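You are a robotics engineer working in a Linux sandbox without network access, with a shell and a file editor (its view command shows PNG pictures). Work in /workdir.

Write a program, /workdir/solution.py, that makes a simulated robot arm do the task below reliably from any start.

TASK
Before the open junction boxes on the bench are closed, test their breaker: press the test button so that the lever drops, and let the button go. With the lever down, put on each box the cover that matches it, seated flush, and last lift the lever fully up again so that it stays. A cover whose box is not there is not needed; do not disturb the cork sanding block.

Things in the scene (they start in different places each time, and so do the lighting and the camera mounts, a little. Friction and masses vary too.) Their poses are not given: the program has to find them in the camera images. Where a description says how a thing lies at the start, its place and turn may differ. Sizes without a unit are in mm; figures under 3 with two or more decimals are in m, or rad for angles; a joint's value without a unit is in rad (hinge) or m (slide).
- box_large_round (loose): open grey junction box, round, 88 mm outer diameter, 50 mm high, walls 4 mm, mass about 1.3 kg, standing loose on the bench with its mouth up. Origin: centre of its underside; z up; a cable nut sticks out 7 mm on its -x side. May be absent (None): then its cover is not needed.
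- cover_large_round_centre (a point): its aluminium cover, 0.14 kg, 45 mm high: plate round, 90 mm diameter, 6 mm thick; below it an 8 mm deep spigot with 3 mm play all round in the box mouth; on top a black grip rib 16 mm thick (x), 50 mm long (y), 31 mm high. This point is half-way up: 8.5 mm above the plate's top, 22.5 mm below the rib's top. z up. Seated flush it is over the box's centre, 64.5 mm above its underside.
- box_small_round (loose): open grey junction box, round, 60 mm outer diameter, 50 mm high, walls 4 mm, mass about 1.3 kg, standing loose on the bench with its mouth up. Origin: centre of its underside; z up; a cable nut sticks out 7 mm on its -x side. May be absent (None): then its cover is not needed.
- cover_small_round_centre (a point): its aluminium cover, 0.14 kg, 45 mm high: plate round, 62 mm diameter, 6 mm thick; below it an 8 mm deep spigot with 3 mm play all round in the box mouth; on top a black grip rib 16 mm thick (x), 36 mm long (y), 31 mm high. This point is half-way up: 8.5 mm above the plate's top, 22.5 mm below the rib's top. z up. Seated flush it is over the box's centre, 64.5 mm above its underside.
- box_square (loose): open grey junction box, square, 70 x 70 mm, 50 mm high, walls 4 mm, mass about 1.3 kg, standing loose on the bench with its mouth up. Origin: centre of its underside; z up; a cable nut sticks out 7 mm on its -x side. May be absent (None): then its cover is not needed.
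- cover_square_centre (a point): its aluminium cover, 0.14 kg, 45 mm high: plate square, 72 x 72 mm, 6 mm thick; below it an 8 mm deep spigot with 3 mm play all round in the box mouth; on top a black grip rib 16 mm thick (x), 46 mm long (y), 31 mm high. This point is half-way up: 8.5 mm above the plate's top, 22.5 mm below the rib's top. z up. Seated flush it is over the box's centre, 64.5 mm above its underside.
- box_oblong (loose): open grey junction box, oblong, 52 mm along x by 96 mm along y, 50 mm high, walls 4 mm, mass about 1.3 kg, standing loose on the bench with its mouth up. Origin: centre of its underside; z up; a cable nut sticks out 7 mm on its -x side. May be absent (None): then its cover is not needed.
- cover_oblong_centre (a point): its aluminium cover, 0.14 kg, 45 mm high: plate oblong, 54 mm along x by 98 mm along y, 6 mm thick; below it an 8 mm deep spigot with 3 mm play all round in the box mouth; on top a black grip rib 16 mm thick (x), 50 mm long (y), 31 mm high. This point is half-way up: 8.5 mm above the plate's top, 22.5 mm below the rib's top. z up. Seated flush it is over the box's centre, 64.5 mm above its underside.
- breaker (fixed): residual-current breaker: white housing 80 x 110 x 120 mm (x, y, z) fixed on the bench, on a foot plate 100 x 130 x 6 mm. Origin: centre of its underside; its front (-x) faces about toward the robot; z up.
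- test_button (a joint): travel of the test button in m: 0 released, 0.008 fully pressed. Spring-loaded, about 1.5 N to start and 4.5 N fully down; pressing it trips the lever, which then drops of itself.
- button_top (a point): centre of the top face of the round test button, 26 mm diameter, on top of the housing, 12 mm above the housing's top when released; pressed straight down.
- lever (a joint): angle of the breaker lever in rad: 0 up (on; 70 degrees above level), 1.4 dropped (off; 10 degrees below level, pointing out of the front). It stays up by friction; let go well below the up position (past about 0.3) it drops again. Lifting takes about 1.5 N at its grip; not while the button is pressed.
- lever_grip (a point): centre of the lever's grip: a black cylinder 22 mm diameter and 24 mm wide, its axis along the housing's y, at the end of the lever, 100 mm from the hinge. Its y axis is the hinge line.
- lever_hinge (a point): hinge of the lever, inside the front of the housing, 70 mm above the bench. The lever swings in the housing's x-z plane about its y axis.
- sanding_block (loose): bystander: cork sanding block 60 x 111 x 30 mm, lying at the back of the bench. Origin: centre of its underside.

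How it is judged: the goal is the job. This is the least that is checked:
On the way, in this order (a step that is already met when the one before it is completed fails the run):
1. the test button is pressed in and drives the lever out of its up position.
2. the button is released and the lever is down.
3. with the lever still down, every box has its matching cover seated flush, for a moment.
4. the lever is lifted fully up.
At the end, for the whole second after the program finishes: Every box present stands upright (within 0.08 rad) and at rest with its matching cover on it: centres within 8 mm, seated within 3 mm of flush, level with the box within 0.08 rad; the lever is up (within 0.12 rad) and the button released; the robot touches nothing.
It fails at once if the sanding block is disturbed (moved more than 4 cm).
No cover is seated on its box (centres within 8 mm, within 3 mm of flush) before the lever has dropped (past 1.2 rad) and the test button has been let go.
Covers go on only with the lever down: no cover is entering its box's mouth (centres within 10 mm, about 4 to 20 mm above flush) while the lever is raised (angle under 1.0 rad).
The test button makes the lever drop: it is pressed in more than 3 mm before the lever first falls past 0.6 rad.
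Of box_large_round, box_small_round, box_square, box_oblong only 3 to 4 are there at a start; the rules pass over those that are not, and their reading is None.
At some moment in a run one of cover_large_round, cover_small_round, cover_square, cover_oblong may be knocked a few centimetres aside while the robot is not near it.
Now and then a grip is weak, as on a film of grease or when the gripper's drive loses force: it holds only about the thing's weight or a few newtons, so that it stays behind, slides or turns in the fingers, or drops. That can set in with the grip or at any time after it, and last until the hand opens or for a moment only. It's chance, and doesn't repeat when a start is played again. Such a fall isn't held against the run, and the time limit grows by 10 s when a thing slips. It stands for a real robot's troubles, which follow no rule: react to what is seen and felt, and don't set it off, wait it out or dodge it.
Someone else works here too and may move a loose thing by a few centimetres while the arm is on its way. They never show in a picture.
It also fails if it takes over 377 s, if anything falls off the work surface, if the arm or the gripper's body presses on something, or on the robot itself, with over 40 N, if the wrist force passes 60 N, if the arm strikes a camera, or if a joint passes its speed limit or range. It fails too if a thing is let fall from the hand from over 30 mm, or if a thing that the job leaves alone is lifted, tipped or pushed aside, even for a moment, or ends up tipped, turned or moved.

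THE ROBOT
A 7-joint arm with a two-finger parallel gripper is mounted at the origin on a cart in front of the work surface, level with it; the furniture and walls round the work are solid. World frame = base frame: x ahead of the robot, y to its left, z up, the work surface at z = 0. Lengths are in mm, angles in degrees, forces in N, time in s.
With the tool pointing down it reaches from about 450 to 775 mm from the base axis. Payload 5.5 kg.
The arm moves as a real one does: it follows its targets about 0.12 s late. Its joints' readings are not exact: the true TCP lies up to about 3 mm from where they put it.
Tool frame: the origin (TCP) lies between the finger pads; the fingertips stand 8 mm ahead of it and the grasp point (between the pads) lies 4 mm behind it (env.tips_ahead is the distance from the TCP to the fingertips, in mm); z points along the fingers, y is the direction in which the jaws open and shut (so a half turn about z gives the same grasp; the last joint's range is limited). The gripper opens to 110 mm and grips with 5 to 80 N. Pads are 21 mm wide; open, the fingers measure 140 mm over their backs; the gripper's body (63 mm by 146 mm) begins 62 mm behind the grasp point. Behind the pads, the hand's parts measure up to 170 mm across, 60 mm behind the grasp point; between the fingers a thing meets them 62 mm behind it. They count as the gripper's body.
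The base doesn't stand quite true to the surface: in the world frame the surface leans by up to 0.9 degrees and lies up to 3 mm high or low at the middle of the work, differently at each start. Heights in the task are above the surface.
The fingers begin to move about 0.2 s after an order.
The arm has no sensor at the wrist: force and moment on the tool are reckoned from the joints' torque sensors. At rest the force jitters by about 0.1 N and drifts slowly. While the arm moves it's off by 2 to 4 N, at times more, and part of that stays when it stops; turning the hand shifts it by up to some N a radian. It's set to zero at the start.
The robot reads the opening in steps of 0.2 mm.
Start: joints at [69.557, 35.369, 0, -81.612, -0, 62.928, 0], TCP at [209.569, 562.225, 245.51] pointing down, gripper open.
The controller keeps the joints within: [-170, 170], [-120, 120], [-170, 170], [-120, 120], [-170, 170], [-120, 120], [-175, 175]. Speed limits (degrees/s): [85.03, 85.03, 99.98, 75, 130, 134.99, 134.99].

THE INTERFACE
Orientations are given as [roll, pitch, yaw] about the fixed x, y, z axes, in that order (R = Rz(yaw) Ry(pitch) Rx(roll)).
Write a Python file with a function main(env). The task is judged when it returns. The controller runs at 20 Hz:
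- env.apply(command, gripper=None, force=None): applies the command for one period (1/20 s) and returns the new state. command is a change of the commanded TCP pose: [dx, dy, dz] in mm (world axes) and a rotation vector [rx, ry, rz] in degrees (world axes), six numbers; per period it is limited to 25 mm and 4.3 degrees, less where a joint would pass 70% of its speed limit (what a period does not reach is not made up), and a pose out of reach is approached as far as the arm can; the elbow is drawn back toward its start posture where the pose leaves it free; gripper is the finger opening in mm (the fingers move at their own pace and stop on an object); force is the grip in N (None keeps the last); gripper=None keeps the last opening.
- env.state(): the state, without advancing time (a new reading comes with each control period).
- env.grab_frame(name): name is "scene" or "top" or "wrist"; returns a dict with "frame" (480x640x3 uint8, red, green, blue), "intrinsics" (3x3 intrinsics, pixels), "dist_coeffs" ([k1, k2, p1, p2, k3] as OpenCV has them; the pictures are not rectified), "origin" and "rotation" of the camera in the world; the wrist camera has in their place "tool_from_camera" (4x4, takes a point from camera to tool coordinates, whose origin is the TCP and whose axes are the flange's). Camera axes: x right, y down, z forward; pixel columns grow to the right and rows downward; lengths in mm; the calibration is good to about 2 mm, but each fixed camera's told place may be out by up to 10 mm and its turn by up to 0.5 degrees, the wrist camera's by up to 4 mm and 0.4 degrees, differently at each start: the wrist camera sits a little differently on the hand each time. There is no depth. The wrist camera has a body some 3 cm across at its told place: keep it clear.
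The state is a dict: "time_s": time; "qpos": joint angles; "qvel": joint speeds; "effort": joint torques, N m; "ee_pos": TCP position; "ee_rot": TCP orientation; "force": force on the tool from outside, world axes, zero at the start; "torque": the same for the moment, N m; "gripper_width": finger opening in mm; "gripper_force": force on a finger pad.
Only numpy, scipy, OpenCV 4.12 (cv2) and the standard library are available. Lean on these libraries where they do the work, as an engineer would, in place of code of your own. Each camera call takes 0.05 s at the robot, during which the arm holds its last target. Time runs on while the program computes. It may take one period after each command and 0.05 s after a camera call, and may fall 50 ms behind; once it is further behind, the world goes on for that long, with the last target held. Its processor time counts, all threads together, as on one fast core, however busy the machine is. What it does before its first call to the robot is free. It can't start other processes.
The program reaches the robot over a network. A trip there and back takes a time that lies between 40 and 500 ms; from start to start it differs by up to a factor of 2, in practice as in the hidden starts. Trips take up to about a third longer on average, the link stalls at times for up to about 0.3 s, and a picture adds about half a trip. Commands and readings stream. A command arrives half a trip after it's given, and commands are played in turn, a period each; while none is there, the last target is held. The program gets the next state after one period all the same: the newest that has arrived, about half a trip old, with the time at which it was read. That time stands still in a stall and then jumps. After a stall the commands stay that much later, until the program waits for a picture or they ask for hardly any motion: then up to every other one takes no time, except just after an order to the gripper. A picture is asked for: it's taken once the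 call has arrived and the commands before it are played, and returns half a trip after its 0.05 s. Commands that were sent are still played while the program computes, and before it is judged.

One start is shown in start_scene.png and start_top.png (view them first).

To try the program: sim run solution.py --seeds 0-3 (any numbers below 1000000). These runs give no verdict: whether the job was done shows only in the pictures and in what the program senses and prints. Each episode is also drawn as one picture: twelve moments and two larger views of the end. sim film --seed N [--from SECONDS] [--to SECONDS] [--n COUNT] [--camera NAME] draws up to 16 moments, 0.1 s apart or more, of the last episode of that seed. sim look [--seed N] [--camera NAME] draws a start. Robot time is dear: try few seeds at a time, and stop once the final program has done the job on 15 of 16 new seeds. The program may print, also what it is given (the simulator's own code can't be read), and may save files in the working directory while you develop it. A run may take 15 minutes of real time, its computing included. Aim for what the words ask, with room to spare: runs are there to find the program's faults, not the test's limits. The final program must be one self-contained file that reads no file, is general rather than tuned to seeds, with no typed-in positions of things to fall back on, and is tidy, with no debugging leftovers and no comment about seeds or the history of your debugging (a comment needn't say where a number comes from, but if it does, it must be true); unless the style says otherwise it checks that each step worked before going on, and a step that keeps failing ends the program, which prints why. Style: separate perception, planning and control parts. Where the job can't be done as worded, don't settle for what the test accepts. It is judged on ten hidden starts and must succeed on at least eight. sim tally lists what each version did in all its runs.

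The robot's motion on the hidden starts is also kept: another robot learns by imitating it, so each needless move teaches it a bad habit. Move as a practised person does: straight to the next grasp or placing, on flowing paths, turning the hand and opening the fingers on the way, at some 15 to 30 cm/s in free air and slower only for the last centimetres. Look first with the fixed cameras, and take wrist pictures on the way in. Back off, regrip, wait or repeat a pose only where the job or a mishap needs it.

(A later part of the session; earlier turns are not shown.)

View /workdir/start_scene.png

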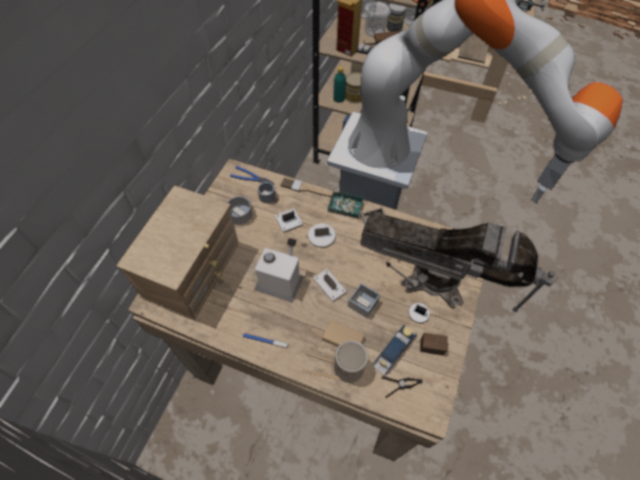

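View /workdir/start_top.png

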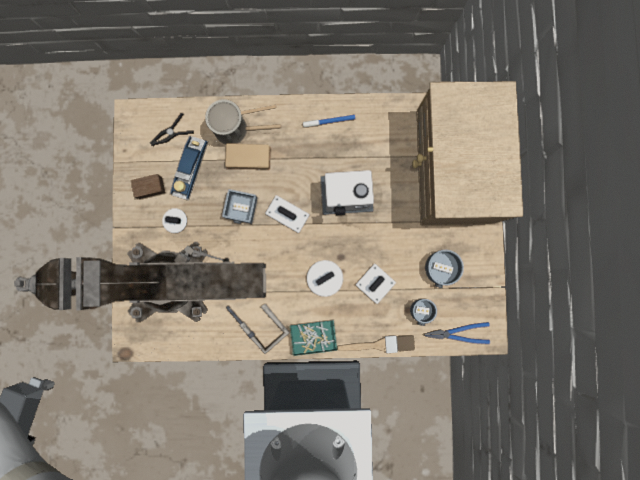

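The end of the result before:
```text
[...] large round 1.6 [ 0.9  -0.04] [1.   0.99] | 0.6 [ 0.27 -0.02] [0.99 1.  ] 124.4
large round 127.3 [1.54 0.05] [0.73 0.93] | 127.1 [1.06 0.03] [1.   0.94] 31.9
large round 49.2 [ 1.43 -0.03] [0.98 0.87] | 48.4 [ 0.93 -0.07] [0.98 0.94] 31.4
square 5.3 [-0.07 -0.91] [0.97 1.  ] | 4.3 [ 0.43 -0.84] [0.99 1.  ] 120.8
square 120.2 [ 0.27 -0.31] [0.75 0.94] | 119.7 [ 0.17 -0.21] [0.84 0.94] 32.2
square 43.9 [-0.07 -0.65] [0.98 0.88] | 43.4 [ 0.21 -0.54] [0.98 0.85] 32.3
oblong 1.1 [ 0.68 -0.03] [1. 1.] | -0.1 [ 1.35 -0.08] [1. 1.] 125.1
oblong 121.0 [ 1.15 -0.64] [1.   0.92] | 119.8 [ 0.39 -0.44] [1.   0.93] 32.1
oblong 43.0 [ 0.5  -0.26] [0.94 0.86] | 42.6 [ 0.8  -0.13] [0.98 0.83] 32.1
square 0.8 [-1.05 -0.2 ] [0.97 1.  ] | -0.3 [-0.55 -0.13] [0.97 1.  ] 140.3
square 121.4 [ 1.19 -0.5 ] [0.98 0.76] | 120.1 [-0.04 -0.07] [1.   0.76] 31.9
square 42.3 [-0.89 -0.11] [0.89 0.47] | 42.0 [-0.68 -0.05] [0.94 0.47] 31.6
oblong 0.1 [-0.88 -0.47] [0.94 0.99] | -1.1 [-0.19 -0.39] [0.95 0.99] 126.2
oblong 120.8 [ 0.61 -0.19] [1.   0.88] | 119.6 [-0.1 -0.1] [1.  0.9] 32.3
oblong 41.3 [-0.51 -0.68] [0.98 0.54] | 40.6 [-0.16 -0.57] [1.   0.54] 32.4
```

```bash
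cd /workdir; cp solution.py v1.py; python3 - <<'E'
s=open('solution.py').read()
def rep(a,b):
    global s
    assert a in s,a
    s=s.replace(a,b)
a=s.index("def cover_model");b=s.index("def grip_model")
s=s[:a]+'''def cover_model(kind, plate_cue="hue"):
    rib = rounded_block((RIB_THICKNESS - 0.2, kind.rib - 0.3), PLATE_TOP + 0.7, RIB_TOP, 3.4)
    plate = [prism(outline(np.add(kind.plate, grown), not kind.symmetry),
                   SPIGOT + bevel, PLATE_TOP - bevel) for grown, bevel in ((0.4, 0.7), (-0.6, 0))]
    return [(rib, "dark"), (np.vstack(plate), plate_cue)]


'''+s[b:]
rep('''def to_world(''','''def attitudes(poses):
    leans = Rotation.from_rotvec(np.c_[poses[:, 4:], np.zeros(len(poses))])
    return (Rotation.from_rotvec(poses[:, 3:4] * [0, 0, 1]) * leans).as_matrix()


def to_world(''')
rep('''def upright(''','''def compose(pose, local):
    """A pose given in the frame of another."""
    return to_pose(to_matrix(pose) @ to_matrix(local), pose[3] + local[3])


def invert(pose):
    return to_pose(np.linalg.inv(to_matrix(pose)), -pose[3])


def upright(''')
rep('''            pivot = to_matrix(np.array([0, 0, GRIP_HEIGHT - drop, 0, pitch, 0]))
            start = to_pose(to_matrix(expected) @ pivot @ to_matrix(upright((0, 0, -GRIP_HEIGHT), 0)))
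''','''            pivot = compose(expected, np.array([0, 0, GRIP_HEIGHT - drop, 0, pitch, 0]))
            start = compose(pivot, upright((0, 0, -GRIP_HEIGHT), 0))
''')
a=s.index("# =======================================================================================\n# Planning")
s=s[:a]+'''# =======================================================================================
# Planning.  The hand is a set of level discs, its surroundings a set of upright solids.
# =======================================================================================

def block(x, y, top):
    """A solid: x, y, yaw, half length, half width, radius added all round, top."""
    return [np.mean(x), np.mean(y), 0, np.ptp(x) / 2, np.ptp(y) / 2, 0, top]


def solid(pose, size, is_round, top):
    extent = (0, 0, size[0] / 2) if is_round else (size[0] / 2, size[1] / 2, 0)
    return [pose[0], pose[1], pose[3], *extent, pose[2] + top]


def lever_solids(breaker, angle):
    grip = lever_grip(angle)
    parts = [(grip, (22, 24), 11)] + [(HINGE + share * (grip - HINGE), (40 * np.cos(angle), 10), 8)
                                      for share in (0.4, 0.75)]
    return np.array([solid(upright(to_world(breaker, centre), breaker[3]), size, False, top)
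                     for centre, size, top in parts])


# Keep-out zones round the cell's furniture, measured in the cameras' pictures.
FURNITURE = [
    block((445, 526), (84, 200), 195), block((445, 526), (200, 310), 205),      # vise
    block((440, 530), (310, 365), 245), block((438, 533), (365, 400), 285),
    block((432, 543), (400, 640), 305), block((400, 570), (180, 430), 85),
    block((690, 835), (245, 335), 70),                                          # hand plane
    block((609, 920), (-490, -294), 230), block((735, 780), (-294, -264), 215),  # cabinet
    block((280, 378), (-70, 40), 30), block((280, 430), (40, 180), 20),          # small tools
]
WALL_Y = -530.0
WRIST = 275.5            # from the TCP to the wrist's centre
WRIST_GIRTH = 88.0       # room that the wrist needs from the wall
MARGIN = 18.0            # kept round every obstacle on the way
CLUTTER = 90.0           # nothing loose stands higher, wherever it has been moved to
CRUISE = 260.0           # mm/s
TURN_RATE = 1.4          # rad/s
JOINT_RATES = 0.58 * np.radians([85, 85, 75, 130, 135, 135])     # all joints but the third
PERIOD = 0.05
STAND_OFF = 95.0         # from a grasp back to where its picture is taken


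def hand_discs(opening):
    """Fingers, body, camera and wrist: x, y, height over the TCP, radius."""
    discs = [(x, side * (opening / 2 + 7.5), -TIPS, 8) for side in (-1, 1) for x in (-4, 4)]
    span = max(44, opening / 2 - 3)
    discs += [(0, y, z, 35) for y in np.linspace(-span, span, 5) for z in (64, 125)]
    discs += [(-82, 0, 108, 22), (-82, 0, 145, 22), (-50, 0, 108, 22),
              (0, 0, 140, 55), (0, 0, 195, 62), (0, 0, 235, 70), (0, 0, WRIST, 70)]
    return np.array(discs, float)


def cover_discs(kind, in_hand):
    width, length = kind.plate
    centres = to_world(in_hand, [(0, y * (length - width) / 2, 0) for y in (-1, 0, 1)])
    return np.c_[centres, np.full(3, width / 2 * (1.3 if kind.symmetry else 1))]


def place_discs(poses, discs):
    """Centres of the discs at each pose, with the heights of their lowest points."""
    centres = poses[:, None, :3] + discs[:, :3] @ attitudes(poses).transpose(0, 2, 1)
    centres[..., 2] -= np.hypot(poses[:, 4:5], poses[:, 5:6]) * discs[:, 3]
    return centres


def gaps(poses, discs, solids):
    """For each pose, disc and solid: the level distance, and the height of disc over solid."""
    x, y, z = np.moveaxis(place_discs(poses, discs)[..., None], 2, 0)
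    dx, dy = x - solids[:, 0], y - solids[:, 1]
    c, s = np.cos(solids[:, 2]), np.sin(solids[:, 2])
    u = np.maximum(np.abs(c * dx + s * dy) - solids[:, 3], 0)
    v = np.maximum(np.abs(c * dy - s * dx) - solids[:, 4], 0)
    return np.hypot(u, v) - solids[:, 5] - discs[:, 3:4], z - solids[:, 6]


def safe_heights(poses, discs, solids, margins=MARGIN):
    """The lowest height of the TCP that keeps the margins, at each pose."""
    beside, above = gaps(poses, discs, solids)
    return np.where(beside < margins, poses[:, 2, None, None] + MARGIN - above, 0).max(axis=(1, 2))


def wall_gaps(poses, discs):
    discs = np.vstack([discs, (0, 0, WRIST, WRIST_GIRTH)])
    return (place_discs(poses, discs)[..., 1] - discs[:, 3] - WALL_Y).min(axis=1)


def clearance(poses, discs, solids):
    """Room round the hand's body, camera and wrist at each pose and straight above it."""
    body = discs[discs[:, 2] > 0]
    beside, above = gaps(poses, body, solids)
    room = np.where(above > 2, np.maximum(beside, 3 * above), beside).min(axis=(1, 2))
    return np.minimum(room, wall_gaps(poses, body))


def finger_room(poses, opening, solids):
    beside, above = gaps(poses, hand_discs(opening)[:4], solids)
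    return np.where(above > 2, 99, beside).min(axis=(1, 2))


def joint_angles(poses):
    """All joints but the third, which stays near zero: the elbow is over the arm's plane."""
    upper, fore = 420.0, 400.0
    frames = attitudes(poses)
    wrist = poses[:, :3] + WRIST * frames[:, :, 2] - [0, 0, 360]
    radius, rise = np.hypot(wrist[:, 0], wrist[:, 1]), wrist[:, 2]
    cosine = (radius ** 2 + rise ** 2 - upper ** 2 - fore ** 2) / (2 * upper * fore)
    elbow = np.arccos(np.clip(cosine, -1, 1))
    shoulder = (np.arctan2(radius, rise)
                - np.arctan2(fore * np.sin(elbow), upper + fore * np.cos(elbow)))
    base = np.arctan2(wrist[:, 1], wrist[:, 0])
    forearm = Rotation.from_euler("ZY", np.c_[base, shoulder + elbow])
    hand = (forearm.inv() * Rotation.from_matrix(frames @ DOWN)).as_euler("ZYZ")
    spin = base + np.pi - poses[:, 3]
    return np.c_[base, shoulder, -elbow, hand[:, :2], spin + wrap(hand[:, 2] - spin)]


def reachable(poses):
    q = np.degrees(joint_angles(poses))
    return (q[:, 2] > -117.5) & (q[:, 2] < -32) & (q[:, 4] > 18) & (np.abs(q[:, 5]) < 163)


def unwound(pose):
    """The same tool pose, with its yaw counted as the last joint can take it."""
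    middle = np.arctan2(pose[1], pose[0]) + np.pi
    return np.r_[pose[:3], middle + wrap(pose[3] - middle), pose[4:]]


def resample(path, spacing=2.0):
    steps = np.linalg.norm(np.diff(path, axis=0) * [1, 1, 1, 100, 100, 100], axis=1)
    along = np.r_[0, np.cumsum(steps + 1e-6)]
    at = np.linspace(0, along[-1], int(along[-1] / spacing) + 2)
    return np.column_stack([np.interp(at, along, column) for column in path.T])


def footprint(size, is_round):
    """Points along a thing's outline, as discs of no radius."""
    corners = outline(size, is_round)
    ring = np.pad(np.vstack([corners, corners[:1]]), ((0, 0), (0, 4)))
    return resample(ring, 5.0)[:, :4]


def route(start, goal, discs, solids, floor=0.0):
    """The shortest of a few arcs from one pose to another that pass over the obstacles.

    The hand turns on the way, and leaves and arrives upright where things stand close by.
    Where its body starts or ends inside the margin, it only keeps that distance.
    """
    beside, above = gaps(np.array([start, goal]), discs, solids)
    tight = (above < MARGIN) & (beside > 4) & (discs[:, 2:3] > 0)
    margins = np.minimum(np.where(tight, 0.8 * beside, MARGIN).min(axis=0), MARGIN)
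    share = np.linspace(0, 1, 41)
    shift = goal[:2] - start[:2]
    options = []
    for bow in (0, 0.08, -0.08, 0.16, -0.16):
        path = start + share[:, None] * (goal - start)
        path[:, :2] += 4 * bow * (share * (1 - share))[:, None] * [-shift[1], shift[0]]
        low = np.maximum(safe_heights(path, discs, solids, margins), floor - discs[:, 2].min())
        low = np.max([low, np.r_[low[1:], 0], np.r_[0, low[:-1]]], axis=0)
        low[0], low[-1] = max(low[0], start[2]), max(low[-1], goal[2])
        hull = ConvexHull(np.c_[np.r_[share, 0, 1] * 500, np.r_[low, -100, -100]]).vertices
        hull = np.sort(hull[hull < len(share)])
        path[:, 2] = np.interp(share, share[hull], low[hull])
        wall = wall_gaps(path, discs)
        scrape = max(min(MARGIN, wall[0], wall[-1]) - wall.min(), 0)
        faults = 100 * scrape + 50 * np.count_nonzero(~reachable(path))
        path = np.vstack([start, path, goal])
        length = np.linalg.norm(np.diff(path[:, :3], axis=0), axis=1).sum()
        options.append((length + 0.5 * path[:, 2].max() + faults, path))
    return min(options, key=lambda option: option[0])[1]


def trajectory(path, slow_over=0.0, slow_speed=CRUISE, top_speed=CRUISE):
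    """One pose per control period along a path, with its corners and ends rounded off.

    The last `slow_over` mm are covered at `slow_speed`.
    """
    path = resample(np.array(path))
    steps = np.linalg.norm(np.diff(path[:, :3], axis=0), axis=1)
    done = np.cumsum(steps)
    left = np.maximum(done[-1] - done - slow_over, 0)
    speed = np.minimum(np.minimum(slow_speed + 7 * left, 90 + 4 * done), top_speed)
    swings = np.abs(np.diff(joint_angles(path), axis=0))
    spans = np.max([steps / speed, (swings / JOINT_RATES).max(axis=1),
                    np.linalg.norm(np.diff(path[:, 3:], axis=0), axis=1) / TURN_RATE], axis=0)
    times = np.r_[0, np.cumsum(spans + 1e-9)]
    blend = 5            # periods
    ticks = np.arange(1 - blend, np.ceil(times[-1] / PERIOD) + blend + 1) * PERIOD
    poses = np.column_stack([np.interp(ticks, times, column) for column in path.T])
    return gaussian_filter1d(poses, 2.0, axis=0, mode="nearest", radius=blend)


def crowding(poses, discs, solids):
    """A cost, in seconds, for poses that leave the hand little room or are out of reach."""
    return (0.03 * np.maximum(18 - clearance(poses, discs, solids), 0) ** 2
            + 100 * ~reachable(poses))


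def leg_time(distance, turned):
    return max(distance / CRUISE, abs(turned) / TURN_RATE) + 0.3 * abs(turned)


def box_in_view(tools, box, kind, in_hand, mount):
    """For each tool pose, the share of a box's rim seen past the fingers and the held cover."""
    rim = to_world(box, footprint(kind.size, not kind.symmetry)[::2, :3] + [0, 0, BOX_HEIGHT])
    lens = DOWN @ mount[:3, 3]
    rays = (rim[None] - tools[:, None, :3]) @ attitudes(tools) - lens
    local = rays @ DOWN @ mount[:3, :3]
    framed = (np.abs(local[..., :2] / local[..., 2:]) < [0.66, 0.46]).all(axis=2)
    x, y, _ = np.moveaxis(lens - rays * (lens[2] + TIPS) / rays[..., 2:], 2, 0)
    past_hand = (x < -16) | ((np.abs(y) > 38) & (x < 25))
    eye, rays = to_world(invert(in_hand), lens), rays @ attitude(in_hand)
    x, y, _ = np.moveaxis(eye + rays * (PLATE_TOP - eye[2]) / rays[..., 2:], 2, 0)
    width, length = np.array(kind.plate) / 2 + 5
    behind = (np.abs(x) < width) & (np.abs(y) < length) if kind.symmetry else np.hypot(x, y) < width
    return (framed & past_hand & ~behind).mean(axis=1)


def box_viewpoint(start, seat, box, kind, in_hand, solids, mount):
    """The pose nearest to the way from `start` to `seat` from which the box can be seen,
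    and the length of the way through it."""
    discs = np.vstack([hand_discs(RIB_THICKNESS), cover_discs(kind, in_hand)])
    radius, bearing = np.meshgrid(np.arange(45, 140, 15), np.radians(np.arange(0, 360, 20)))
    tools = np.tile(seat, (radius.size, 1))
    tools[:, 0] += (radius * np.cos(bearing)).ravel()
    tools[:, 1] += (radius * np.sin(bearing)).ravel()
    tools[:, 2] = np.maximum(safe_heights(tools, discs, solids), CLUTTER + GRIP_HEIGHT + 30)
    way = (np.linalg.norm(tools[:, :3] - start[:3], axis=1)
           + 1.3 * np.linalg.norm(tools[:, :3] - seat[:3], axis=1))
    way += 1000 * np.maximum(0.85 - box_in_view(tools, box, kind, in_hand, mount), 0)
    way += 1000 * ~reachable(tools) + 50 * np.maximum(MARGIN - wall_gaps(tools, discs), 0)
    return tools[np.argmin(way)], way.min()


def plan_carry(tool, in_hand, box, kind, solids, mount):
    """The cost of taking a held cover to its box, the viewpoint on the way, and the seat."""
    if kind.symmetry:
        yaws = box[3] + np.arange(kind.symmetry) * 2 * np.pi / kind.symmetry
    else:
        yaws = tool[3] + in_hand[3] + np.arange(12) * np.pi / 6
    seats = np.array([unwound(compose(upright(box[:3] + [0, 0, SEAT], yaw), invert(in_hand)))
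                      for yaw in yaws])
    crowded = crowding(seats, hand_discs(COVER_OPENING), solids)
    options = []
    for k in np.argsort(crowded + 0.5 * np.abs(seats[:, 3] - tool[3]))[:5]:
        viewpoint, way = box_viewpoint(tool, seats[k], box, kind, in_hand, solids, mount)
        cost = leg_time(way, seats[k, 3] - tool[3]) + way / CRUISE + crowded[k]
        options.append((cost, viewpoint, seats[k]))
    return min(options, key=lambda option: option[0])


def plan_grasp(start, cover, box, kind, solids, mount):
    """The tool pose on a cover's rib, and the cover's pose in the hand, that make for the
    easiest pick and carry.

    Where room is short the hand leans along the rib, and stays so until the cover is seated;
    or it leans a little across the rib, and the cover rights itself to the jaws.
    """
    if tilt(cover) < 0.05:
        cover = upright(cover[:3], cover[3])
    options = []
    for quarter, pitch in itertools.product((-np.pi / 2, np.pi / 2), np.radians([0, 8, -8, 16, -16, 24, -24])):
        rolls = np.radians([0, 4, -4, 8, -8])
        holds = [np.array([0, 0, GRIP_HEIGHT, quarter, roll, pitch]) for roll in rolls]
        tools = np.array([unwound(compose(cover, hold)) for hold in holds])
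        costs = crowding(tools, hand_discs(COVER_OPENING), solids) + 15 * np.abs(rolls) + 5 * abs(pitch)
        tool = tools[np.argmin(costs)]
        cost = costs.min() + leg_time(np.linalg.norm(tool[:3] - start[:3]), tool[3] - start[3])
        options.append((cost, tool, invert(holds[0])))
    best = (np.inf,)
    least_carry = 2 * np.linalg.norm(box[:2] - cover[:2]) / CRUISE + 1.0
    for cost, tool, in_hand in sorted(options, key=lambda option: option[0])[:8]:
        if cost + least_carry < best[0]:
            cost += plan_carry(tool, in_hand, box, kind, solids, mount)[0]
            best = min(best, (cost, tool, in_hand), key=lambda option: option[0])
    return best[1:]


def plan_box_grasp(start, box, kind, solids):
    """The tool pose and the opening for taking a box across its walls."""
    options = []
    for step in np.arange(0, 2 * np.pi - 1e-6, np.pi / (2 if kind.symmetry else 12)):
        opening = min(kind.size[round(step / (np.pi / 2) + 1) % 2] + 12, 110)
        tool = unwound(upright(box[:3] + [0, 0, BOX_HEIGHT - 14 + TIPS], box[3] + step))
        cost = (crowding(tool[None], hand_discs(opening), solids)[0] + abs(tool[3] - start[3]) / 2
                + 3 * max(5 - finger_room(tool[None], opening, solids)[0], 0))
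        options.append((cost, tool, opening))
    return min(options, key=lambda option: option[0])[1:]


def gap_to(solids, pose, size, is_round):
    return gaps(pose[None], footprint(size, is_round), solids)[0].min()


def way_out(pose, size, is_round, tool, opening, lever, others):
    """The shortest level shift of a held thing that takes it well clear of the lever's place."""
    distances, bearings = np.arange(5, 100, 5), np.radians(np.arange(0, 360, 15))
    shifts = np.zeros((len(bearings), len(distances), 6))
    shifts[..., 0], shifts[..., 1] = np.outer(np.cos(bearings), distances), np.outer(np.sin(bearings), distances)
    grid, shifts = shifts.shape[:2], shifts.reshape(-1, 6)
    others = others[gaps(pose[None], np.zeros((1, 4)), others)[0].ravel() < 220]
    shape = footprint(size, is_round)[::2]
    from_lever = gaps(pose + shifts, shape, lever)[0].min(axis=(1, 2)).reshape(grid)
    room = np.min([gaps(pose + shifts, shape, others)[0].min(axis=(1, 2)),
                   finger_room(tool + shifts, opening, others),
                   clearance(tool + shifts, hand_discs(opening), others)], axis=0).reshape(grid)
    cost = (distances + 4 * np.maximum(24 - from_lever, 0) + 30 * np.maximum(12 - from_lever, 0)
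            + 3 * np.maximum(15 - room, 0) + 100 * np.maximum(5 - np.minimum.accumulate(room, axis=1), 0)
            + 1000 * ~reachable(tool + shifts).reshape(grid))
    return shifts[np.argmin(cost)]


def plan_lever(breaker, angle, grip, solids):
    """The opening and the path for raising the lever by the ends of its grip.

    Beside a closed box the fingertips stay above its cover and pinch only the top of the grip.
    """
    height = to_world(breaker, lever_grip(angle))[2]
    tool = upright((*grip[:2], height), breaker[3] + np.pi)
    options = []
    for opening in (42, 34, 30):
        beside = gaps(tool[None], hand_discs(opening)[:4], solids)[0][0].min(axis=0)
        tips = max([height - 11, *(solids[beside < 3, 6] + 2)])
        options.append((tips, -opening))
    tips, opening = min(options)
    if tips > height + 8:
        raise Failure("there is no room for the fingers at the lever's grip")
    pinch = 0.45 * (tips - height + 11)      # the middle of the pinch, over the grip's axis
    angles = np.linspace(angle, LEVER_UP + 0.07, 30)     # the pads slide once the lever is home
    arc = to_world(breaker, [lever_grip(a) + pinch * np.array([np.sin(a - angle), 0, np.cos(a - angle)])
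                             for a in angles])
    arc += [*grip[:2], tips + TIPS] - arc[0]
    return -opening, np.array([upright(point, tool[3]) for point in arc])


def next_kind(start, things, kinds, finish):
    """The first kind in the order of work that has the least empty travel."""
    def travel(order):
        ends = [start] + [things["box", kind] for kind in order]
        targets = [things["cover", kind] for kind in order] + [finish]
        return sum(np.linalg.norm(a[:2] - b[:2]) for a, b in zip(ends, targets))

    return min(itertools.permutations(kinds), key=travel)[0]


# =======================================================================================
# Control: the arm
# =======================================================================================

class Arm:
    """Streams poses to the robot and takes pictures."""

    def __init__(self, env):
        self.env = env
        self.state = env.state()
        self.pose = np.zeros(6)
        self.pose = unwound(self.measured())       # the pose last commanded
        self.opening = self.state["gripper_width"]
        self.order, self.order_wait = {}, 0
        self.mount = calibrate_mount(env.grab_frame("wrist"), self.opening)

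    def measured(self):
        matrix = transform(self.state["ee_pos"], self.state["ee_rot"])
        matrix[:3, :3] = matrix[:3, :3] @ DOWN
        return to_pose(matrix, self.pose[3])

    def set_fingers(self, opening, force=None, after=0.0):
        """The order goes out with the commands that follow."""
        self.opening = opening
        self.order, self.order_wait = dict(gripper=opening, force=force), round(after / PERIOD)

    def step(self, pose):
        swing = Rotation.from_matrix(attitude(pose) @ attitude(self.pose).T).as_rotvec(degrees=True)
        order = self.order if self.order_wait == 0 else {}
        self.order_wait -= 1
        self.state = self.env.apply(np.r_[pose[:3] - self.pose[:3], swing], **order)
        self.pose = pose.copy()

    def hold(self, seconds):
        for _ in range(round(seconds / PERIOD)):
            self.step(self.pose)

    def follow(self, poses, stop=None):
        """Run through a trajectory.  Returns False, having braked, if `stop` came true."""
        for index, pose in enumerate(poses):
            self.step(pose)
            if stop and stop(self.state):
                ahead = poses[min(index + 1, len(poses) - 1)] - pose
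                if np.linalg.norm(ahead[:3]) > 4:
                    for share in (0.7, 0.45, 0.2):
                        self.step(self.pose + share * ahead)
                return False
        return True

    def yield_to_contact(self):
        """Take back the part of the command that has run on past an obstacle."""
        self.step(self.measured())

    def wrist_view(self, settle=0.1, free=True):
        """A wrist picture at rest.  A hand that is `free` of contact stands at its command,
        so that the reading corrects whatever the controller has cut short."""
        self.hold(settle)
        shot = self.env.grab_frame("wrist")
        self.state = self.env.state()
        if free:
            self.pose = self.measured()
        tool = transform(self.state["ee_pos"], self.state["ee_rot"])
        view = View(shot, tool @ self.mount)
        for piece in hand_outline(self.state["gripper_width"]):
            view.hide(piece @ tool[:3, :3].T + tool[:3, 3])
        return view

    def top_view(self, shift):
        """A picture from the top camera, taken to stand `shift` from its told place."""
        shot = self.env.grab_frame("top")
        view = View(shot, transform(shot["origin"] + shift, shot["rotation"]))
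        base, shoulder = joint_angles(self.pose[None])[0, :2]
        elbow = turn(base) @ [420 * np.sin(shoulder), 0, 360 + 420 * np.cos(shoulder)]
        chain = [np.array([0, 0, 360]), elbow, *to_world(self.pose, [(0, 0, WRIST), (0, 0, 90)])]
        girth = prism(outline((200, 200), True), -30, 30)
        for a, b in zip(chain, chain[1:]):
            view.hide(np.vstack([a + girth, b + girth]))
        return view


# =======================================================================================
# Control: the job
# =======================================================================================

COVER_FORCE = 14.0       # low enough for the rib to slide before the stiff arm presses hard
LEVER_FORCE = 10.0       # low enough for the grip to turn between the pads
BOX_FORCE = 40.0
TRIES = 5


def lost(state):
    return state["gripper_width"] < RIB_THICKNESS - 5


class Job:
    def __init__(self, env):
        self.arm = Arm(env)
        self.shift = np.zeros(3)           # of the top camera from its told place
        self.things = survey(self.arm.top_view(self.shift))
        self.kinds = [kind for kind in KINDS if ("box", kind) in self.things]
        self.closed = set()
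        self.lever = LEVER_UP
        self.in_hand = None                # pose of the held cover in the tool's frame
        needed = [("breaker", None)] + [("cover", kind) for kind in self.kinds]
        if len(self.kinds) < 3 or any(key not in self.things for key in needed):
            raise Failure("the top camera does not show the breaker, three boxes and their covers")

    def run(self):
        self.clear_lever_way(self.find_breaker())
        for _ in range(TRIES):
            if self.lever == LEVER_UP:
                self.trip_breaker()
            while len(self.closed) < len(self.kinds):
                todo = [kind for kind in self.kinds if kind not in self.closed]
                grip = to_world(self.breaker, lever_grip(LEVER_DOWN))
                self.close_box(next_kind(self.arm.pose, self.things, todo, grip))
            view = self.look_at_lever()
            if self.covers_in_place(view) and self.covers_in_place(self.raise_lever(view)):
                return self.say("done: the boxes are closed and the breaker is on")
        raise Failure("the covers do not stay on their boxes")

    # ---- shared by the steps

    @property
    def breaker(self):
        return self.things["breaker", None]

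    def say(self, text):
        print(f"{self.arm.state['time_s']:5.1f} s  {text}")

    def solids(self, without=None, lever=True):
        rows = FURNITURE + [solid(self.breaker, HOUSING[:2], False, HOUSING[2] + 5),
                            solid(self.breaker, (104, 130), False, 6)]
        if lever:
            rows += list(lever_solids(self.breaker, self.lever))
        for (role, kind), pose in self.things.items():
            if role == "box" and (role, kind) != without:
                rows.append(solid(pose, kind.size, not kind.symmetry, BOX_HEIGHT))
            elif role == "cover" and (role, kind) != without:
                rows.append(solid(pose, kind.plate, not kind.symmetry, PLATE_TOP))
                rows.append(solid(pose, (RIB_THICKNESS, kind.rib), False, RIB_TOP))
        return np.array(rows)

    def update(self, key, pose):
        moved = np.linalg.norm(pose[:2] - self.things[key][:2])
        if moved > 15:
            self.say(f"the {key[1].name} {key[0]} is {moved:.0f} mm from where it was expected")
        self.things[key] = pose

    def move(self, goal, load=None, floor=0.0, lead=(), stop=None, **pace):
        """Go to a pose, first through the poses `lead`; `load` is the kind of cover held."""
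        discs = hand_discs(RIB_THICKNESS if load else self.arm.opening)
        if load:
            discs = np.vstack([discs, cover_discs(load, self.in_hand)])
        lead = [self.arm.pose, *lead]
        path = route(lead[-1], goal, discs, self.solids(("cover", load)), floor)
        return self.arm.follow(trajectory([*lead, *path], **pace), stop)

    def hover(self, target, distance):
        """Go to where the hand points at a tool pose from `distance` away, or as near to
        there as the surroundings allow."""
        discs, solids = hand_discs(self.arm.opening), self.solids()
        goal = compose(target, upright((0, 0, distance), 0))[None]
        goal[0, :2] *= np.clip(np.hypot(*goal[0, :2]), 420, 760) / np.hypot(*goal[0, :2])
        goal[0, 1] += max(12 - wall_gaps(goal, discs)[0], 0)
        if min(clearance(goal, discs, solids)[0], finger_room(goal, self.arm.opening, solids)[0]) < 6:
            goal[0, 2] = max(goal[0, 2], safe_heights(goal, discs, solids)[0])
        self.move(goal[0], floor=CLUTTER + MARGIN)

    def pressed_by(self, newtons):
        """A test for an upward force on the hand, over the force that is read now."""
        rest = self.arm.state["force"][2]
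        return lambda state: state["force"][2] - rest > newtons

    def take(self, grasp, force):
        """Go down to a grasp and close the fingers; False if the way down is blocked."""
        if not self.move(grasp, stop=self.pressed_by(15), slow_speed=70):
            self.arm.yield_to_contact()
            self.say("the fingers met something on the way down")
            return False
        self.arm.set_fingers(0, force)
        self.arm.hold(0.25)
        return True

    # ---- the breaker

    def button_pose(self, depth):
        """The hand is turned so that its camera sees the lever drop."""
        return upright(to_world(self.breaker, BUTTON) + [0, 0, TIPS - depth],
                       self.breaker[3] + np.radians(250))

    def find_breaker(self):
        """Measure the breaker from over its button, and line the survey up with it."""
        self.arm.set_fingers(0, BOX_FORCE)
        for distance in (75, 150):
            self.hover(self.button_pose(0), distance)
            view = self.arm.wrist_view()
            pose = locate_breaker(view, self.breaker)
            if pose is not None:
                self.shift = pose[:3] - self.breaker[:3]
                for other in self.things.values():
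                    other[:3] += self.shift
                self.things["breaker", None] = pose
                return view
        raise Failure("the wrist camera does not find the breaker")

    def trip_breaker(self):
        """Press the button briskly, short of its hard stop, and see that the lever has dropped."""
        arm = self.arm
        arm.set_fingers(0, BOX_FORCE, after=0.4)
        bottomed, pace = self.pressed_by(15), dict(slow_over=8, slow_speed=30)
        for attempt, depth in enumerate((6.0, 7.2, 8.4)):
            if attempt == 0:
                clear = self.move(self.button_pose(depth), floor=CLUTTER + MARGIN, stop=bottomed, **pace)
            else:
                clear = arm.follow(trajectory([arm.pose, self.button_pose(depth)], **pace), bottomed)
            if not clear:
                arm.yield_to_contact()
            lever = locate_lever(arm.wrist_view(settle=0.25, free=False), self.breaker, LEVER_DOWN)
            if lever and lever[0] < LEVER_DOWN + 0.15:
                self.lever = LEVER_DOWN
                return self.say("the button has tripped the lever")
        raise Failure("the lever does not drop when the button is pressed")

    def look_at_lever(self):
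        self.arm.set_fingers(LEVER_OPENING, after=0.4)
        grip = to_world(self.breaker, lever_grip(self.lever))
        self.hover(upright(grip, self.breaker[3] + np.pi), max(150 - grip[2], 50))
        return self.arm.wrist_view()

    def raise_lever(self, view):
        """Lead the lever's grip round the hinge.  Returns the picture that shows it up."""
        arm = self.arm
        for attempt in range(TRIES + 1):
            lever = locate_lever(view, self.breaker, self.lever)
            if lever is None:
                raise Failure("the wrist camera does not find the lever")
            angle, grip = lever
            if attempt and angle > LEVER_UP - 0.06:
                self.say(f"the lever is up, {np.degrees(angle):.0f} degrees above level")
                return view
            if attempt == TRIES:
                raise Failure("the lever does not stay up")
            self.lever = LEVER_DOWN if angle < LEVER_DOWN + 0.07 else angle
            opening, path = plan_lever(self.breaker, self.lever, grip, self.solids(lever=False))
            arm.set_fingers(opening)
            if self.take(path[0], LEVER_FORCE):
                arm.follow(trajectory(path, slow_over=10, slow_speed=45, top_speed=150), lost)
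                arm.set_fingers(LEVER_OPENING)
                arm.hold(0.25)
                self.lever = LEVER_UP
            view = self.look_at_lever()

    # ---- things that stand where the lever drops

    def in_lever_way(self, role, kind):
        """Whether the dropped lever would keep a box from being closed or a cover from being taken."""
        pose, lever = self.things[role, kind], lever_solids(self.breaker, LEVER_DOWN)
        if role == "box":
            return gap_to(lever, pose, kind.plate, not kind.symmetry) < 7
        return gap_to(lever, pose, (COVER_OPENING + 30, PAD[0]), False) < 4 or \\
            gap_to(lever, pose, (RIB_THICKNESS, kind.rib), False) < 4

    def clear_lever_way(self, view):
        grip = to_world(self.breaker, lever_grip(LEVER_DOWN))
        for role, kind in itertools.product(("box", "cover"), self.kinds):
            near = self.things[role, kind]
            if np.linalg.norm(near[:2] - grip[:2]) < 110:
                pose = (locate_box(view, kind, near, 60) if role == "box"
                        else locate_cover(view, kind, near, 60, [near[2]]))
                self.update((role, kind), near if pose is None else pose)
        for role, kind in itertools.product(("cover", "box"), self.kinds):
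            if self.in_lever_way(role, kind):
                self.set_aside(role, kind)

    def set_aside(self, role, kind):
        """Shift a box or a cover just clear of where the lever will drop."""
        arm, key = self.arm, (role, kind)
        for _ in range(TRIES):
            if role == "box":
                tool, opening = self.find_box(kind)
            else:
                self.find_cover(kind)
                tool, opening = self.grasp_for(kind)[0], COVER_OPENING
            if not self.in_lever_way(role, kind):
                return
            self.say(f"the {kind.name} {role} is in the lever's way: setting it aside")
            shift = way_out(self.things[key], kind.plate, not kind.symmetry, tool, opening,
                            lever_solids(self.breaker, LEVER_DOWN), self.solids(key))
            arm.set_fingers(opening)
            if self.take(tool, BOX_FORCE if role == "box" else COVER_FORCE):
                up = upright((0, 0, 1), 0)
                path = [tool, tool + 9 * up, tool + shift + 9 * up, tool + shift + 1.5 * up]
                arm.follow(trajectory(path, slow_over=5, slow_speed=30, top_speed=90))
                arm.set_fingers(opening)
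                arm.hold(0.3)
                self.things[key] = self.things[key] + shift
        raise Failure(f"the {kind.name} {role} cannot be moved out of the lever's way")

    def find_box(self, kind):
        """Look at a box from above, and return the tool pose and opening for taking it."""
        key = ("box", kind)
        tool, opening = plan_box_grasp(self.arm.pose, self.things[key], kind, self.solids(key))
        self.arm.set_fingers(opening)
        self.hover(tool, STAND_OFF + 20)
        pose = locate_box(self.arm.wrist_view(), kind, self.things[key], 90)
        if pose is None:
            raise Failure(f"the wrist camera does not find the {kind.name} box")
        self.update(key, pose)
        return plan_box_grasp(self.arm.pose, pose, kind, self.solids(key))

    # ---- the covers

    def close_box(self, kind):
        fell = False
        for _ in range(TRIES):
            cover = self.find_cover(kind, fell)
            if self.is_seated(kind, cover):
                break
            fell = False
            grasp, self.in_hand = self.grasp_for(kind)
            if not self.take(grasp, COVER_FORCE):
                continue
            if self.carry_and_lower(kind):
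                if self.release(kind):
                    break
                self.say(f"the {kind.name} cover is not flush")
            elif lost(self.arm.state):
                self.say(f"the {kind.name} cover slipped out of the fingers")
                where = self.arm.measured()
                fell = where[2] > grasp[2] + 45
                if fell:
                    self.things["cover", kind] = upright((*where[:2], self.breaker[2]), where[3] - np.pi / 2)
            else:
                self.put_back(kind, grasp)
        else:
            raise Failure(f"the {kind.name} cover could not be seated in {TRIES} tries")
        self.closed.add(kind)
        self.say(f"the {kind.name} box is closed")

    def is_seated(self, kind, cover):
        """A spigot caught on the rim would lift one side of the plate by its full depth."""
        offset = cover[:3] - self.things["box", kind][:3] - [0, 0, SEAT]
        high_side = offset[2] + tilt(cover) * max(kind.plate) / 2
        return np.hypot(*offset[:2]) < 7 and offset[2] > -4 and high_side < 5.5

    def grasp_for(self, kind):
        return plan_grasp(self.arm.pose, self.things["cover", kind], self.things["box", kind],
                          kind, self.solids(("cover", kind)), self.arm.mount)

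    def find_cover(self, kind, fell=False):
        """Look at a cover from over where it was; then from higher; then with the top camera."""
        arm, key = self.arm, ("cover", kind)
        arm.set_fingers(COVER_OPENING, after=0.3)
        for search in ("wide", "bench") if fell else ("near", "wide", "bench"):
            if search == "bench":
                self.update(key, self.search_bench(kind))
            near, wide = self.things[key], search == "wide"
            self.hover(self.grasp_for(kind)[0], STAND_OFF + 120 * wide)
            floors = sorted(self.breaker[2] + np.array([0, SEAT + 4]), key=lambda z: abs(z - near[2]))
            cover = locate_cover(arm.wrist_view(), kind, near, 170 if wide else 80, floors)
            if cover is not None:
                self.update(key, cover)
                return cover
        raise Failure(f"the {kind.name} cover is not to be seen rib up")

    def search_bench(self, kind):
        """Find a lost cover with the top camera, moving the arm aside if that may hide it."""
        for aside in (False, True):
            if aside:
                bearing = -0.6 if self.things["cover", kind][1] > 0 else 0.6
                self.hover(upright(turn(bearing) @ [520, 0, 0], bearing + np.pi), 300)
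            pose = survey(self.arm.top_view(self.shift)).get(("cover", kind))
            if pose is not None:
                return pose
        raise Failure(f"the {kind.name} cover is not to be seen rib up on the bench")

    def from_under_lever(self, kind):
        """Poses that first draw a cover out sideways, if lifting it would lift the lever too."""
        cover, tool = self.things["cover", kind], self.arm.pose
        lever = lever_solids(self.breaker, self.lever)
        if tool[2] > 60 or gap_to(lever, cover, kind.plate, not kind.symmetry) > 5:
            return []
        shift = way_out(cover, kind.plate, not kind.symmetry, tool, RIB_THICKNESS, lever,
                        self.solids(("cover", kind), lever=False))
        raised = tool + upright((0, 0, 8), 0)
        return [raised, raised + shift]

    def carry_and_lower(self, kind):
        """Bring the cover in the hand down into its box.  False if it is lost or won't go in."""
        for _ in range(3):
            seat = self.aim_at_box(kind)
            if seat is not None and self.lower(kind, seat):
                return True
            if lost(self.arm.state) or tilt(self.in_hand) > 0.5:
                break
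            self.say(f"the {kind.name} cover has not gone in")
        return False

    def aim_at_box(self, kind):
        """Measure the box and the held cover in one picture, so that the camera's errors cancel.

        Returns the tool pose that seats the cover; None if the cover is lost, or if it or the
        box has moved so that this pose leaves the hand no room.
        """
        arm, key, solids = self.arm, ("box", kind), self.solids(("cover", kind))
        _, viewpoint, planned = plan_carry(arm.pose, self.in_hand, self.things[key], kind, solids, arm.mount)
        for wide in (False, True):
            if wide:
                viewpoint = viewpoint + upright((0, 0, 120), 0)
            if not self.move(viewpoint, kind, CLUTTER + MARGIN, self.from_under_lever(kind), lost):
                return None
            view = arm.wrist_view()
            if lost(arm.state):
                return None
            cover = compose(arm.pose, self.in_hand)
            seen = track_cover(view, kind, cover)
            cover = cover if seen is None else seen
            self.in_hand = compose(invert(arm.pose), cover)
            for vertices, _ in cover_model(kind):
                view.hide(to_world(cover, vertices))
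            box = locate_box(view, kind, self.things[key], reach=130 if wide else 70)
            if box is not None:
                break
        else:
            raise Failure(f"the wrist camera does not find the {kind.name} box")
        self.update(key, box)
        yaw = cover[3] + (wrap(box[3] - cover[3], 2 * np.pi / kind.symmetry) if kind.symmetry else 0)
        seated = np.r_[box[:3] + [0, 0, SEAT], yaw, cover[4:] * (tilt(cover) < 0.04)]
        seat = compose(seated, invert(self.in_hand))
        seat[3] = arm.pose[3] + wrap(seat[3] - arm.pose[3])
        room, planned_room = clearance(np.array([seat, planned]), hand_discs(COVER_OPENING), solids)
        return seat if room > min(4, planned_room - 5) and tilt(self.in_hand) <= 0.5 else None

    def lower(self, kind, seat):
        """Lower the spigot into the mouth, to 1 mm short of flush; False if it meets the rim."""
        arm = self.arm
        free = [arm.state["force"][2]]

        def touched(state):
            if state["ee_pos"][2] > seat[2] + SPIGOT + 3 and abs(state["force"][2] - free[0]) < 6:
                free.append(state["force"][2])
            return lost(state) or state["force"][2] - np.median(free[-4:]) > 6

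        def settled(state):
            return touched(state) or state["ee_pos"][2] < seat[2] + SPIGOT / 2

        if self.move(seat + upright((0, 0, 1), 0), kind, stop=touched, slow_over=10, slow_speed=28):
            if not settled(arm.state):
                arm.follow([arm.pose] * 40, settled)
        height = arm.measured()[2] - seat[2]
        if touched(arm.state):
            arm.yield_to_contact()
        return height < SPIGOT / 2 and not lost(arm.state)

    def release(self, kind):
        """Open the fingers and see how the cover lies; True if it is flush."""
        arm = self.arm
        expected = compose(arm.pose, self.in_hand)
        arm.set_fingers(COVER_OPENING)
        cover = track_cover(arm.wrist_view(settle=0.3), kind, expected)
        self.things["cover", kind] = expected if cover is None else cover
        return cover is not None and self.is_seated(kind, cover)

    def put_back(self, kind, grasp):
        """Set the held cover down where it was picked up, for a fresh grasp."""
        self.say(f"setting the {kind.name} cover down for a new grasp")
        underside = to_world(compose(grasp, self.in_hand), cover_model(kind)[1][0] - [0, 0, SPIGOT])
        drop = underside[:, 2].min() - self.things["cover", kind][2]
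        self.move(grasp + upright((0, 0, 3 - drop), 0), kind, CLUTTER + MARGIN, slow_speed=50)
        self.arm.set_fingers(COVER_OPENING)
        self.arm.hold(0.3)

    def covers_in_place(self, wrist):
        """Reopens the work on any box whose cover is no longer where it was put."""
        views = (wrist, self.arm.top_view(self.shift))
        for kind in self.kinds:
            if any(cover_is_amiss(view, kind, self.things["cover", kind]) for view in views):
                self.say(f"the {kind.name} cover seems to have moved")
                self.closed.discard(kind)
        return len(self.closed) == len(self.kinds)


def main(env):
    try:
        Job(env).run()
    except Failure as failure:
        print(f"Stopped: {failure}.")
'''
rep("DOWN = np.diag","COVER_OPENING = 34.0     # of the fingers, round a rib\nLEVER_OPENING = 42.0\nDOWN = np.diag")
open('solution.py','w').write(s)
E
cat > t5.py <<'E'
from dev import *
from solution import *
import time,sys
M=pickle.load(open('data/s0.pkl','rb'))['wrist']['tool_from_camera']
log,pics=pickle.load(open('data/probe1.pkl','rb'));print(pics[4][2]['qpos'],np.degrees(joint_angles(upright((645,-117,220),np.radians(240))[None])))
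for s in range(16):
    c=load(s)['top'];J=Job.__new__(Job);J.things=th=survey(View(c,transform(c['origin'],c['rotation'])));J.lever=LEVER_UP
    pose=J.button_pose(6);todo=[k for k in KINDS if ('box',k) in th]
    print(s,len(th),'press clr %.0f'%clearance(pose[None],hand_discs(0),J.solids())[0])
    for r,k in itertools.product(('cover','box'),todo):
        if J.in_lever_way(r,k):
            t=time.process_time();S=J.solids((r,k));tool,o=plan_box_grasp(pose,th[r,k],k,S) if r=='box' else (plan_grasp(pose,th[r,k],th['box',k],k,S,M)[0],34)
            sh=way_out(th[r,k],k.plate,not k.symmetry,tool,o,lever_solids(J.breaker,LEVER_DOWN),S);th[r,k]=th[r,k]+sh
            print('   ASIDE',r,k.name,np.degrees(tool[3:]),o,sh[:2],clearance(tool[None],hand_discs(o),S),finger_room(tool[None],o,S),J.in_lever_way(r,k),time.process_time()-t)
    J.lever=LEVER_DOWN
    while todo:
        k=next_kind(pose,th,todo,to_world(J.breaker,lever_grip(LEVER_DOWN)));todo.remove(k);S=J.solids(('cover',k));D=hand_discs(34);t=time.process_time()
        g,ih=plan_grasp(pose,th['cover',k],th['box',k],k,S,M);t=time.process_time()-t;_,v,seat=plan_carry(g,ih,th['box',k],k,S,M)
        DL=np.vstack([hand_discs(16),cover_discs(k,ih)]);p=route(g,v,DL,S,108);p2=route(v,seat,DL,S)
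        h=compose(g,upright((0,0,95),0));p0=route(pose,h,D,J.solids(),108);p1=route(h,g,D,J.solids())
        T=np.vstack([trajectory(x) for x in(p0,p1,p,p2)])
        d=lambda a,b:np.linalg.norm(a[:2]-b[:2])
        print('   %-12s'%k.name,'turn %4.0f %4.0f'%(np.degrees(g[3]-pose[3]),np.degrees(v[3]-g[3])),'lean',np.degrees(g[4:]).round(),'clr %3.0f %3.0f'%tuple(clearance(np.array([g,seat]),D,S)),'path %3.0f'%clearance(T,D,S).min(),'view z %.0f vis %.2f detour %3.0f'%(v[2],box_in_view(v[None],th['box',k],k,ih,M)[0],d(g,v)+d(v,seat)-d(g,seat)),'zmax',*[int(x[:,2].max()) for x in(p0,p1,p,p2)],'T %.1f reach %d cpu %.2f'%(len(T)/20,reachable(T).all(),t))
        pose=seat;th['cover',k]=compose(seat,ih)
    o,p=plan_lever(J.breaker,LEVER_DOWN,to_world(J.breaker,lever_grip(LEVER_DOWN)),J.solids(lever=False));print('   lever',o,p[0,2])
E
python3 t5.py
```

```text
[-10.02  44.02  -0.47 -70.59   0.35  65.4  -70.5 ] [[-10.28  44.02 -70.59  -0.    65.4  -70.28]]
0 9 press clr 69
   small round  turn   50    0 lean [0. 0.] clr  46  79 path  46 view z 152 vis 0.90 detour   0 zmax 151 127 152 152 T 5.2 reach 1 cpu 0.03
   large round  turn  -40    0 lean [0. 0.] clr  49  43 path  22 view z 159 vis 0.86 detour   9 zmax 127 127 175 159 T 6.4 reach 1 cpu 0.03
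   square       turn -100    0 lean [0. 0.] clr  27  15 path  15 view z 152 vis 1.00 detour  12 zmax 127 127 175 152 T 6.6 reach 1 cpu 0.04
   oblong       turn  -90    0 lean [0. 0.] clr  92  25 path  12 view z 152 vis 1.00 detour  11 zmax 140 127 152 152 T 5.2 reach 1 cpu 0.03
   lever 42 49.63518223330696
1 9 press clr 69
   oblong       turn  -40   60 lean [0. 0.] clr  43  32 path  23 view z 152 vis 0.94 detour  58 zmax 151 127 152 152 T 5.3 reach 1 cpu 0.02
   large round  turn  -40    0 lean [0. 0.] clr  32  56 path  31 view z 152 vis 1.00 detour   5 zmax 127 127 152 152 T 5.2 reach 1 cpu 0.03
   small round  turn  -90    0 lean [0. 0.] clr  40  76 path  40 view z 152 vis 1.00 detour   0 zmax 127 127 152 152 T 6.4 reach 1 cpu 0.03
   square       turn  -70  100 lean [0. 0.] clr  28  20 path  20 view z 152 vis 1.00 detour   1 zmax 127 127 152 152 T 6.2 reach 1 cpu 0.03
   lever 42 49.63518223330696
2 9 press clr 57
   oblong       turn   60  -20 lean [0. 0.] clr  21  60 path  21 view z 152 vis 0.90 detour   1 zmax 151 127 152 152 T 5.6 reach 1 cpu 0.02
   small round  turn   10    0 lean [0. 0.] clr  93  66 path  35 view z 152 vis 1.00 detour   0 zmax 127 127 152 152 T 6.5 reach 1 cpu 0.03
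   large round  turn  -70  -60 lean [-0.  8.] clr  16  17 path  16 view z 152 vis 1.00 detour   0 zmax 126 126 181 152 T 7.7 reach 1 cpu 0.05
   square       turn  -50   30 lean [0. 0.] clr  75  15 path  15 view z 152 vis 1.00 detour   2 zmax 127 127 152 152 T 5.5 reach 1 cpu 0.02
   lever 42 49.63518223330696
3 8 press clr 51
   large round  turn  -10    0 lean [0. 0.] clr  93  45 path  20 view z 152 vis 0.86 detour  13 zmax 151 127 152 152 T 5.8 reach 1 cpu 0.03
   oblong       turn  -30  -90 lean [0. 0.] clr  33 134 path  33 view z 152 vis 1.00 detour   1 zmax 127 127 175 152 T 7.0 reach 1 cpu 0.02
   square       turn    0   50 lean [0. 8.] clr  21  14 path  14 view z 152 vis 1.00 detour   3 zmax 126 126 152 152 T 5.3 reach 1 cpu 0.07
   lever 42 49.63518223330696
4 8 press clr 35
   small round  turn  -20    0 lean [  4. -16.] clr  14 122 path  14 view z 152 vis 0.90 detour   0 zmax 188 123 152 152 T 7.3 reach 1 cpu 0.03
   oblong       turn   70  -10 lean [-8.  0.] clr  14  25 path  14 view z 152 vis 0.87 detour  76 zmax 126 126 152 152 T 5.4 reach 1 cpu 0.03
   square       turn -130   50 lean [0. 0.] clr  98  77 path  22 view z 152 vis 1.00 detour   3 zmax 127 127 152 152 T 6.5 reach 1 cpu 0.02
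   lever 42 49.63518223330696
5 8 press clr 69
   oblong       turn  -40   90 lean [-0. -8.] clr  31  44 path  26 view z 190 vis 0.97 detour   0 zmax 152 126 189 189 T 6.5 reach 1 cpu 0.03
   small round  turn  -90    0 lean [0. 0.] clr  30 120 path  28 view z 152 vis 1.00 detour  15 zmax 127 127 152 152 T 5.4 reach 1 cpu 0.03
   large round  turn   -0  -60 lean [0. 0.] clr  33  40 path  20 view z 152 vis 1.00 detour  17 zmax 149 127 152 152 T 7.0 reach 1 cpu 0.03
   lever 42 66.0
6 8 press clr 43
   oblong       turn   60   10 lean [0. 0.] clr  93  66 path  33 view z 152 vis 1.00 detour   0 zmax 151 127 152 152 T 6.5 reach 1 cpu 0.02
   square       turn   10  -20 lean [0. 0.] clr  58 113 path  48 view z 152 vis 1.00 detour   5 zmax 127 127 152 152 T 6.2 reach 1 cpu 0.03
   large round  turn   40  -30 lean [0. 0.] clr  46  38 path  33 view z 152 vis 0.93 detour  21 zmax 127 127 152 152 T 5.3 reach 1 cpu 0.03
   lever 42 49.63518223330696
7 9 press clr 69
   oblong       turn  -40   60 lean [-0. -8.] clr  18 120 path  13 view z 152 vis 0.90 detour  41 zmax 188 126 152 152 T 6.1 reach 1 cpu 0.02
   small round  turn  -70  -90 lean [0. 0.] clr  44  26 path  26 view z 152 vis 0.85 detour  21 zmax 127 127 152 152 T 6.2 reach 1 cpu 0.03
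   square       turn   30   30 lean [0. 0.] clr  31  36 path  26 view z 152 vis 1.00 detour   3 zmax 127 127 152 152 T 6.2 reach 1 cpu 0.03
   large round  turn  -10    0 lean [0. 0.] clr  23  80 path  23 view z 152 vis 0.86 detour   5 zmax 127 127 152 152 T 5.2 reach 1 cpu 0.03
   lever 42 49.63518223330696
8 8 press clr 54
   square       turn   20    0 lean [0. 0.] clr  28  14 path  14 view z 152 vis 1.00 detour   0 zmax 151 127 175 152 T 5.0 reach 1 cpu 0.03
   small round  turn  -30    0 lean [0. 0.] clr  79  25 path  14 view z 152 vis 1.00 detour   1 zmax 127 127 159 152 T 6.3 reach 1 cpu 0.03
   oblong       turn  -10   50 lean [0. 0.] clr  33 124 path  25 view z 152 vis 1.00 detour  34 zmax 127 127 152 152 T 6.3 reach 1 cpu 0.02
   lever 42 49.63518223330696
9 9 press clr 69
   square       turn   40  -50 lean [-0. -8.] clr  22  94 path  22 view z 152 vis 1.00 detour   1 zmax 187 126 152 152 T 6.0 reach 1 cpu 0.03
   oblong       turn   40 -150 lean [ -0. -24.] clr  22  11 path  11 view z 152 vis 0.87 detour  16 zmax 118 118 152 259 T 7.2 reach 1 cpu 0.07
   large round  turn  -10    0 lean [0. 0.] clr  33  39 path  11 view z 152 vis 0.86 detour   2 zmax 221 127 152 152 T 5.5 reach 1 cpu 0.03
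   small round  turn   50    0 lean [0. 0.] clr  38 120 path  38 view z 152 vis 0.90 detour   1 zmax 127 127 152 152 T 6.8 reach 1 cpu 0.03
   lever 42 49.63518223330696
10 8 press clr 46
   small round  turn  -80  -60 lean [0. 0.] clr  44  25 path  19 view z 152 vis 1.00 detour   1 zmax 151 127 152 152 T 5.9 reach 1 cpu 0.05
   square       turn    0  -20 lean [0. 0.] clr  85  24 path  24 view z 152 vis 1.00 detour   1 zmax 127 127 152 152 T 5.2 reach 1 cpu 0.02
   large round  turn   60  -30 lean [0. 0.] clr  58  20 path  20 view z 152 vis 0.86 detour   9 zmax 127 127 152 152 T 5.2 reach 1 cpu 0.03
   lever 42 49.63518223330696
11 9 press clr 31
   ASIDE box square [10.  0.  0.] 82 [ -0. -25.] [27.09] [57.06] False 0.01730977999999972
   oblong       turn   -0   40 lean [0. 0.] clr  60  54 path  22 view z 152 vis 1.00 detour  11 zmax 184 127 152 152 T 6.2 reach 1 cpu 0.02
   large round  turn    0   30 lean [0. 0.] clr  26 131 path  22 view z 152 vis 1.00 detour   0 zmax 127 127 152 152 T 5.8 reach 1 cpu 0.03
   small round  turn  -30  -30 lean [0. 0.] clr  67  17 path  17 view z 152 vis 1.00 detour   0 zmax 127 127 152 152 T 4.8 reach 1 cpu 0.03
   square       turn   60 -120 lean [0. 0.] clr  25  39 path  17 view z 152 vis 1.00 detour   0 zmax 149 127 152 152 T 7.0 reach 1 cpu 0.03
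   lever 42 49.63518223330696
12 8 press clr 54
   small round  turn   60    0 lean [ 0. -8.] clr 109  26 path  26 view z 152 vis 1.00 detour   4 zmax 151 126 152 152 T 5.9 reach 1 cpu 0.03
   large round  turn -100 -120 lean [0. 0.] clr  33  18 path  18 view z 152 vis 1.00 detour  29 zmax 127 127 152 245 T 7.8 reach 1 cpu 0.03
   oblong       turn   10  -20 lean [0. 0.] clr  22 130 path  16 view z 152 vis 1.00 detour  19 zmax 149 127 152 152 T 5.9 reach 1 cpu 0.02
   lever 42 55.0
13 9 press clr 69
   large round  turn   10    0 lean [0. 0.] clr  66 109 path  66 view z 152 vis 0.93 detour  26 zmax 151 127 175 152 T 5.8 reach 1 cpu 0.03
   square       turn   20   20 lean [0. 8.] clr  19  98 path  19 view z 152 vis 1.00 detour   0 zmax 126 126 152 152 T 5.3 reach 1 cpu 0.03
   oblong       turn  -20  -10 lean [0. 0.] clr  33  35 path  33 view z 152 vis 1.00 detour 103 zmax 127 127 175 152 T 7.2 reach 1 cpu 0.02
   small round  turn    0   30 lean [-0. -8.] clr  56  17 path  15 view z 152 vis 0.85 detour  17 zmax 126 126 152 152 T 5.0 reach 1 cpu 0.07
   lever 42 49.63518223330696
14 8 press clr 69
   ASIDE box large round [240.   0.   0.] 100 [-56.57  56.57] [19.25] [40.2] False 0.023474276999998267
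   square       turn   70  -80 lean [0. 0.] clr  20 116 path  20 view z 152 vis 1.00 detour 103 zmax 151 127 152 152 T 5.8 reach 1 cpu 0.05
   oblong       turn   60  -30 lean [0. 0.] clr  42  21 path  21 view z 152 vis 0.87 detour  69 zmax 127 127 175 152 T 6.8 reach 1 cpu 0.02
   large round  turn  -30   60 lean [0. 0.] clr  33  25 path  21 view z 152 vis 0.93 detour  26 zmax 127 127 152 152 T 5.5 reach 1 cpu 0.03
   lever 42 49.63518223330696
15 8 press clr 7
   small round  turn   80 -120 lean [-4. -8.] clr  47  21 path   7 view z 152 vis 1.00 detour   0 zmax 152 125 153 152 T 7.0 reach 0 cpu 0.03
   oblong       turn   80   -0 lean [0. 0.] clr  71 123 path  21 view z 152 vis 1.00 detour   3 zmax 127 127 152 152 T 6.5 reach 1 cpu 0.02
   large round  turn -140    0 lean [0. 0.] clr  24 121 path  24 view z 152 vis 0.86 detour   1 zmax 127 127 152 152 T 7.6 reach 1 cpu 0.03
   lever 42 49.63518223330696
```

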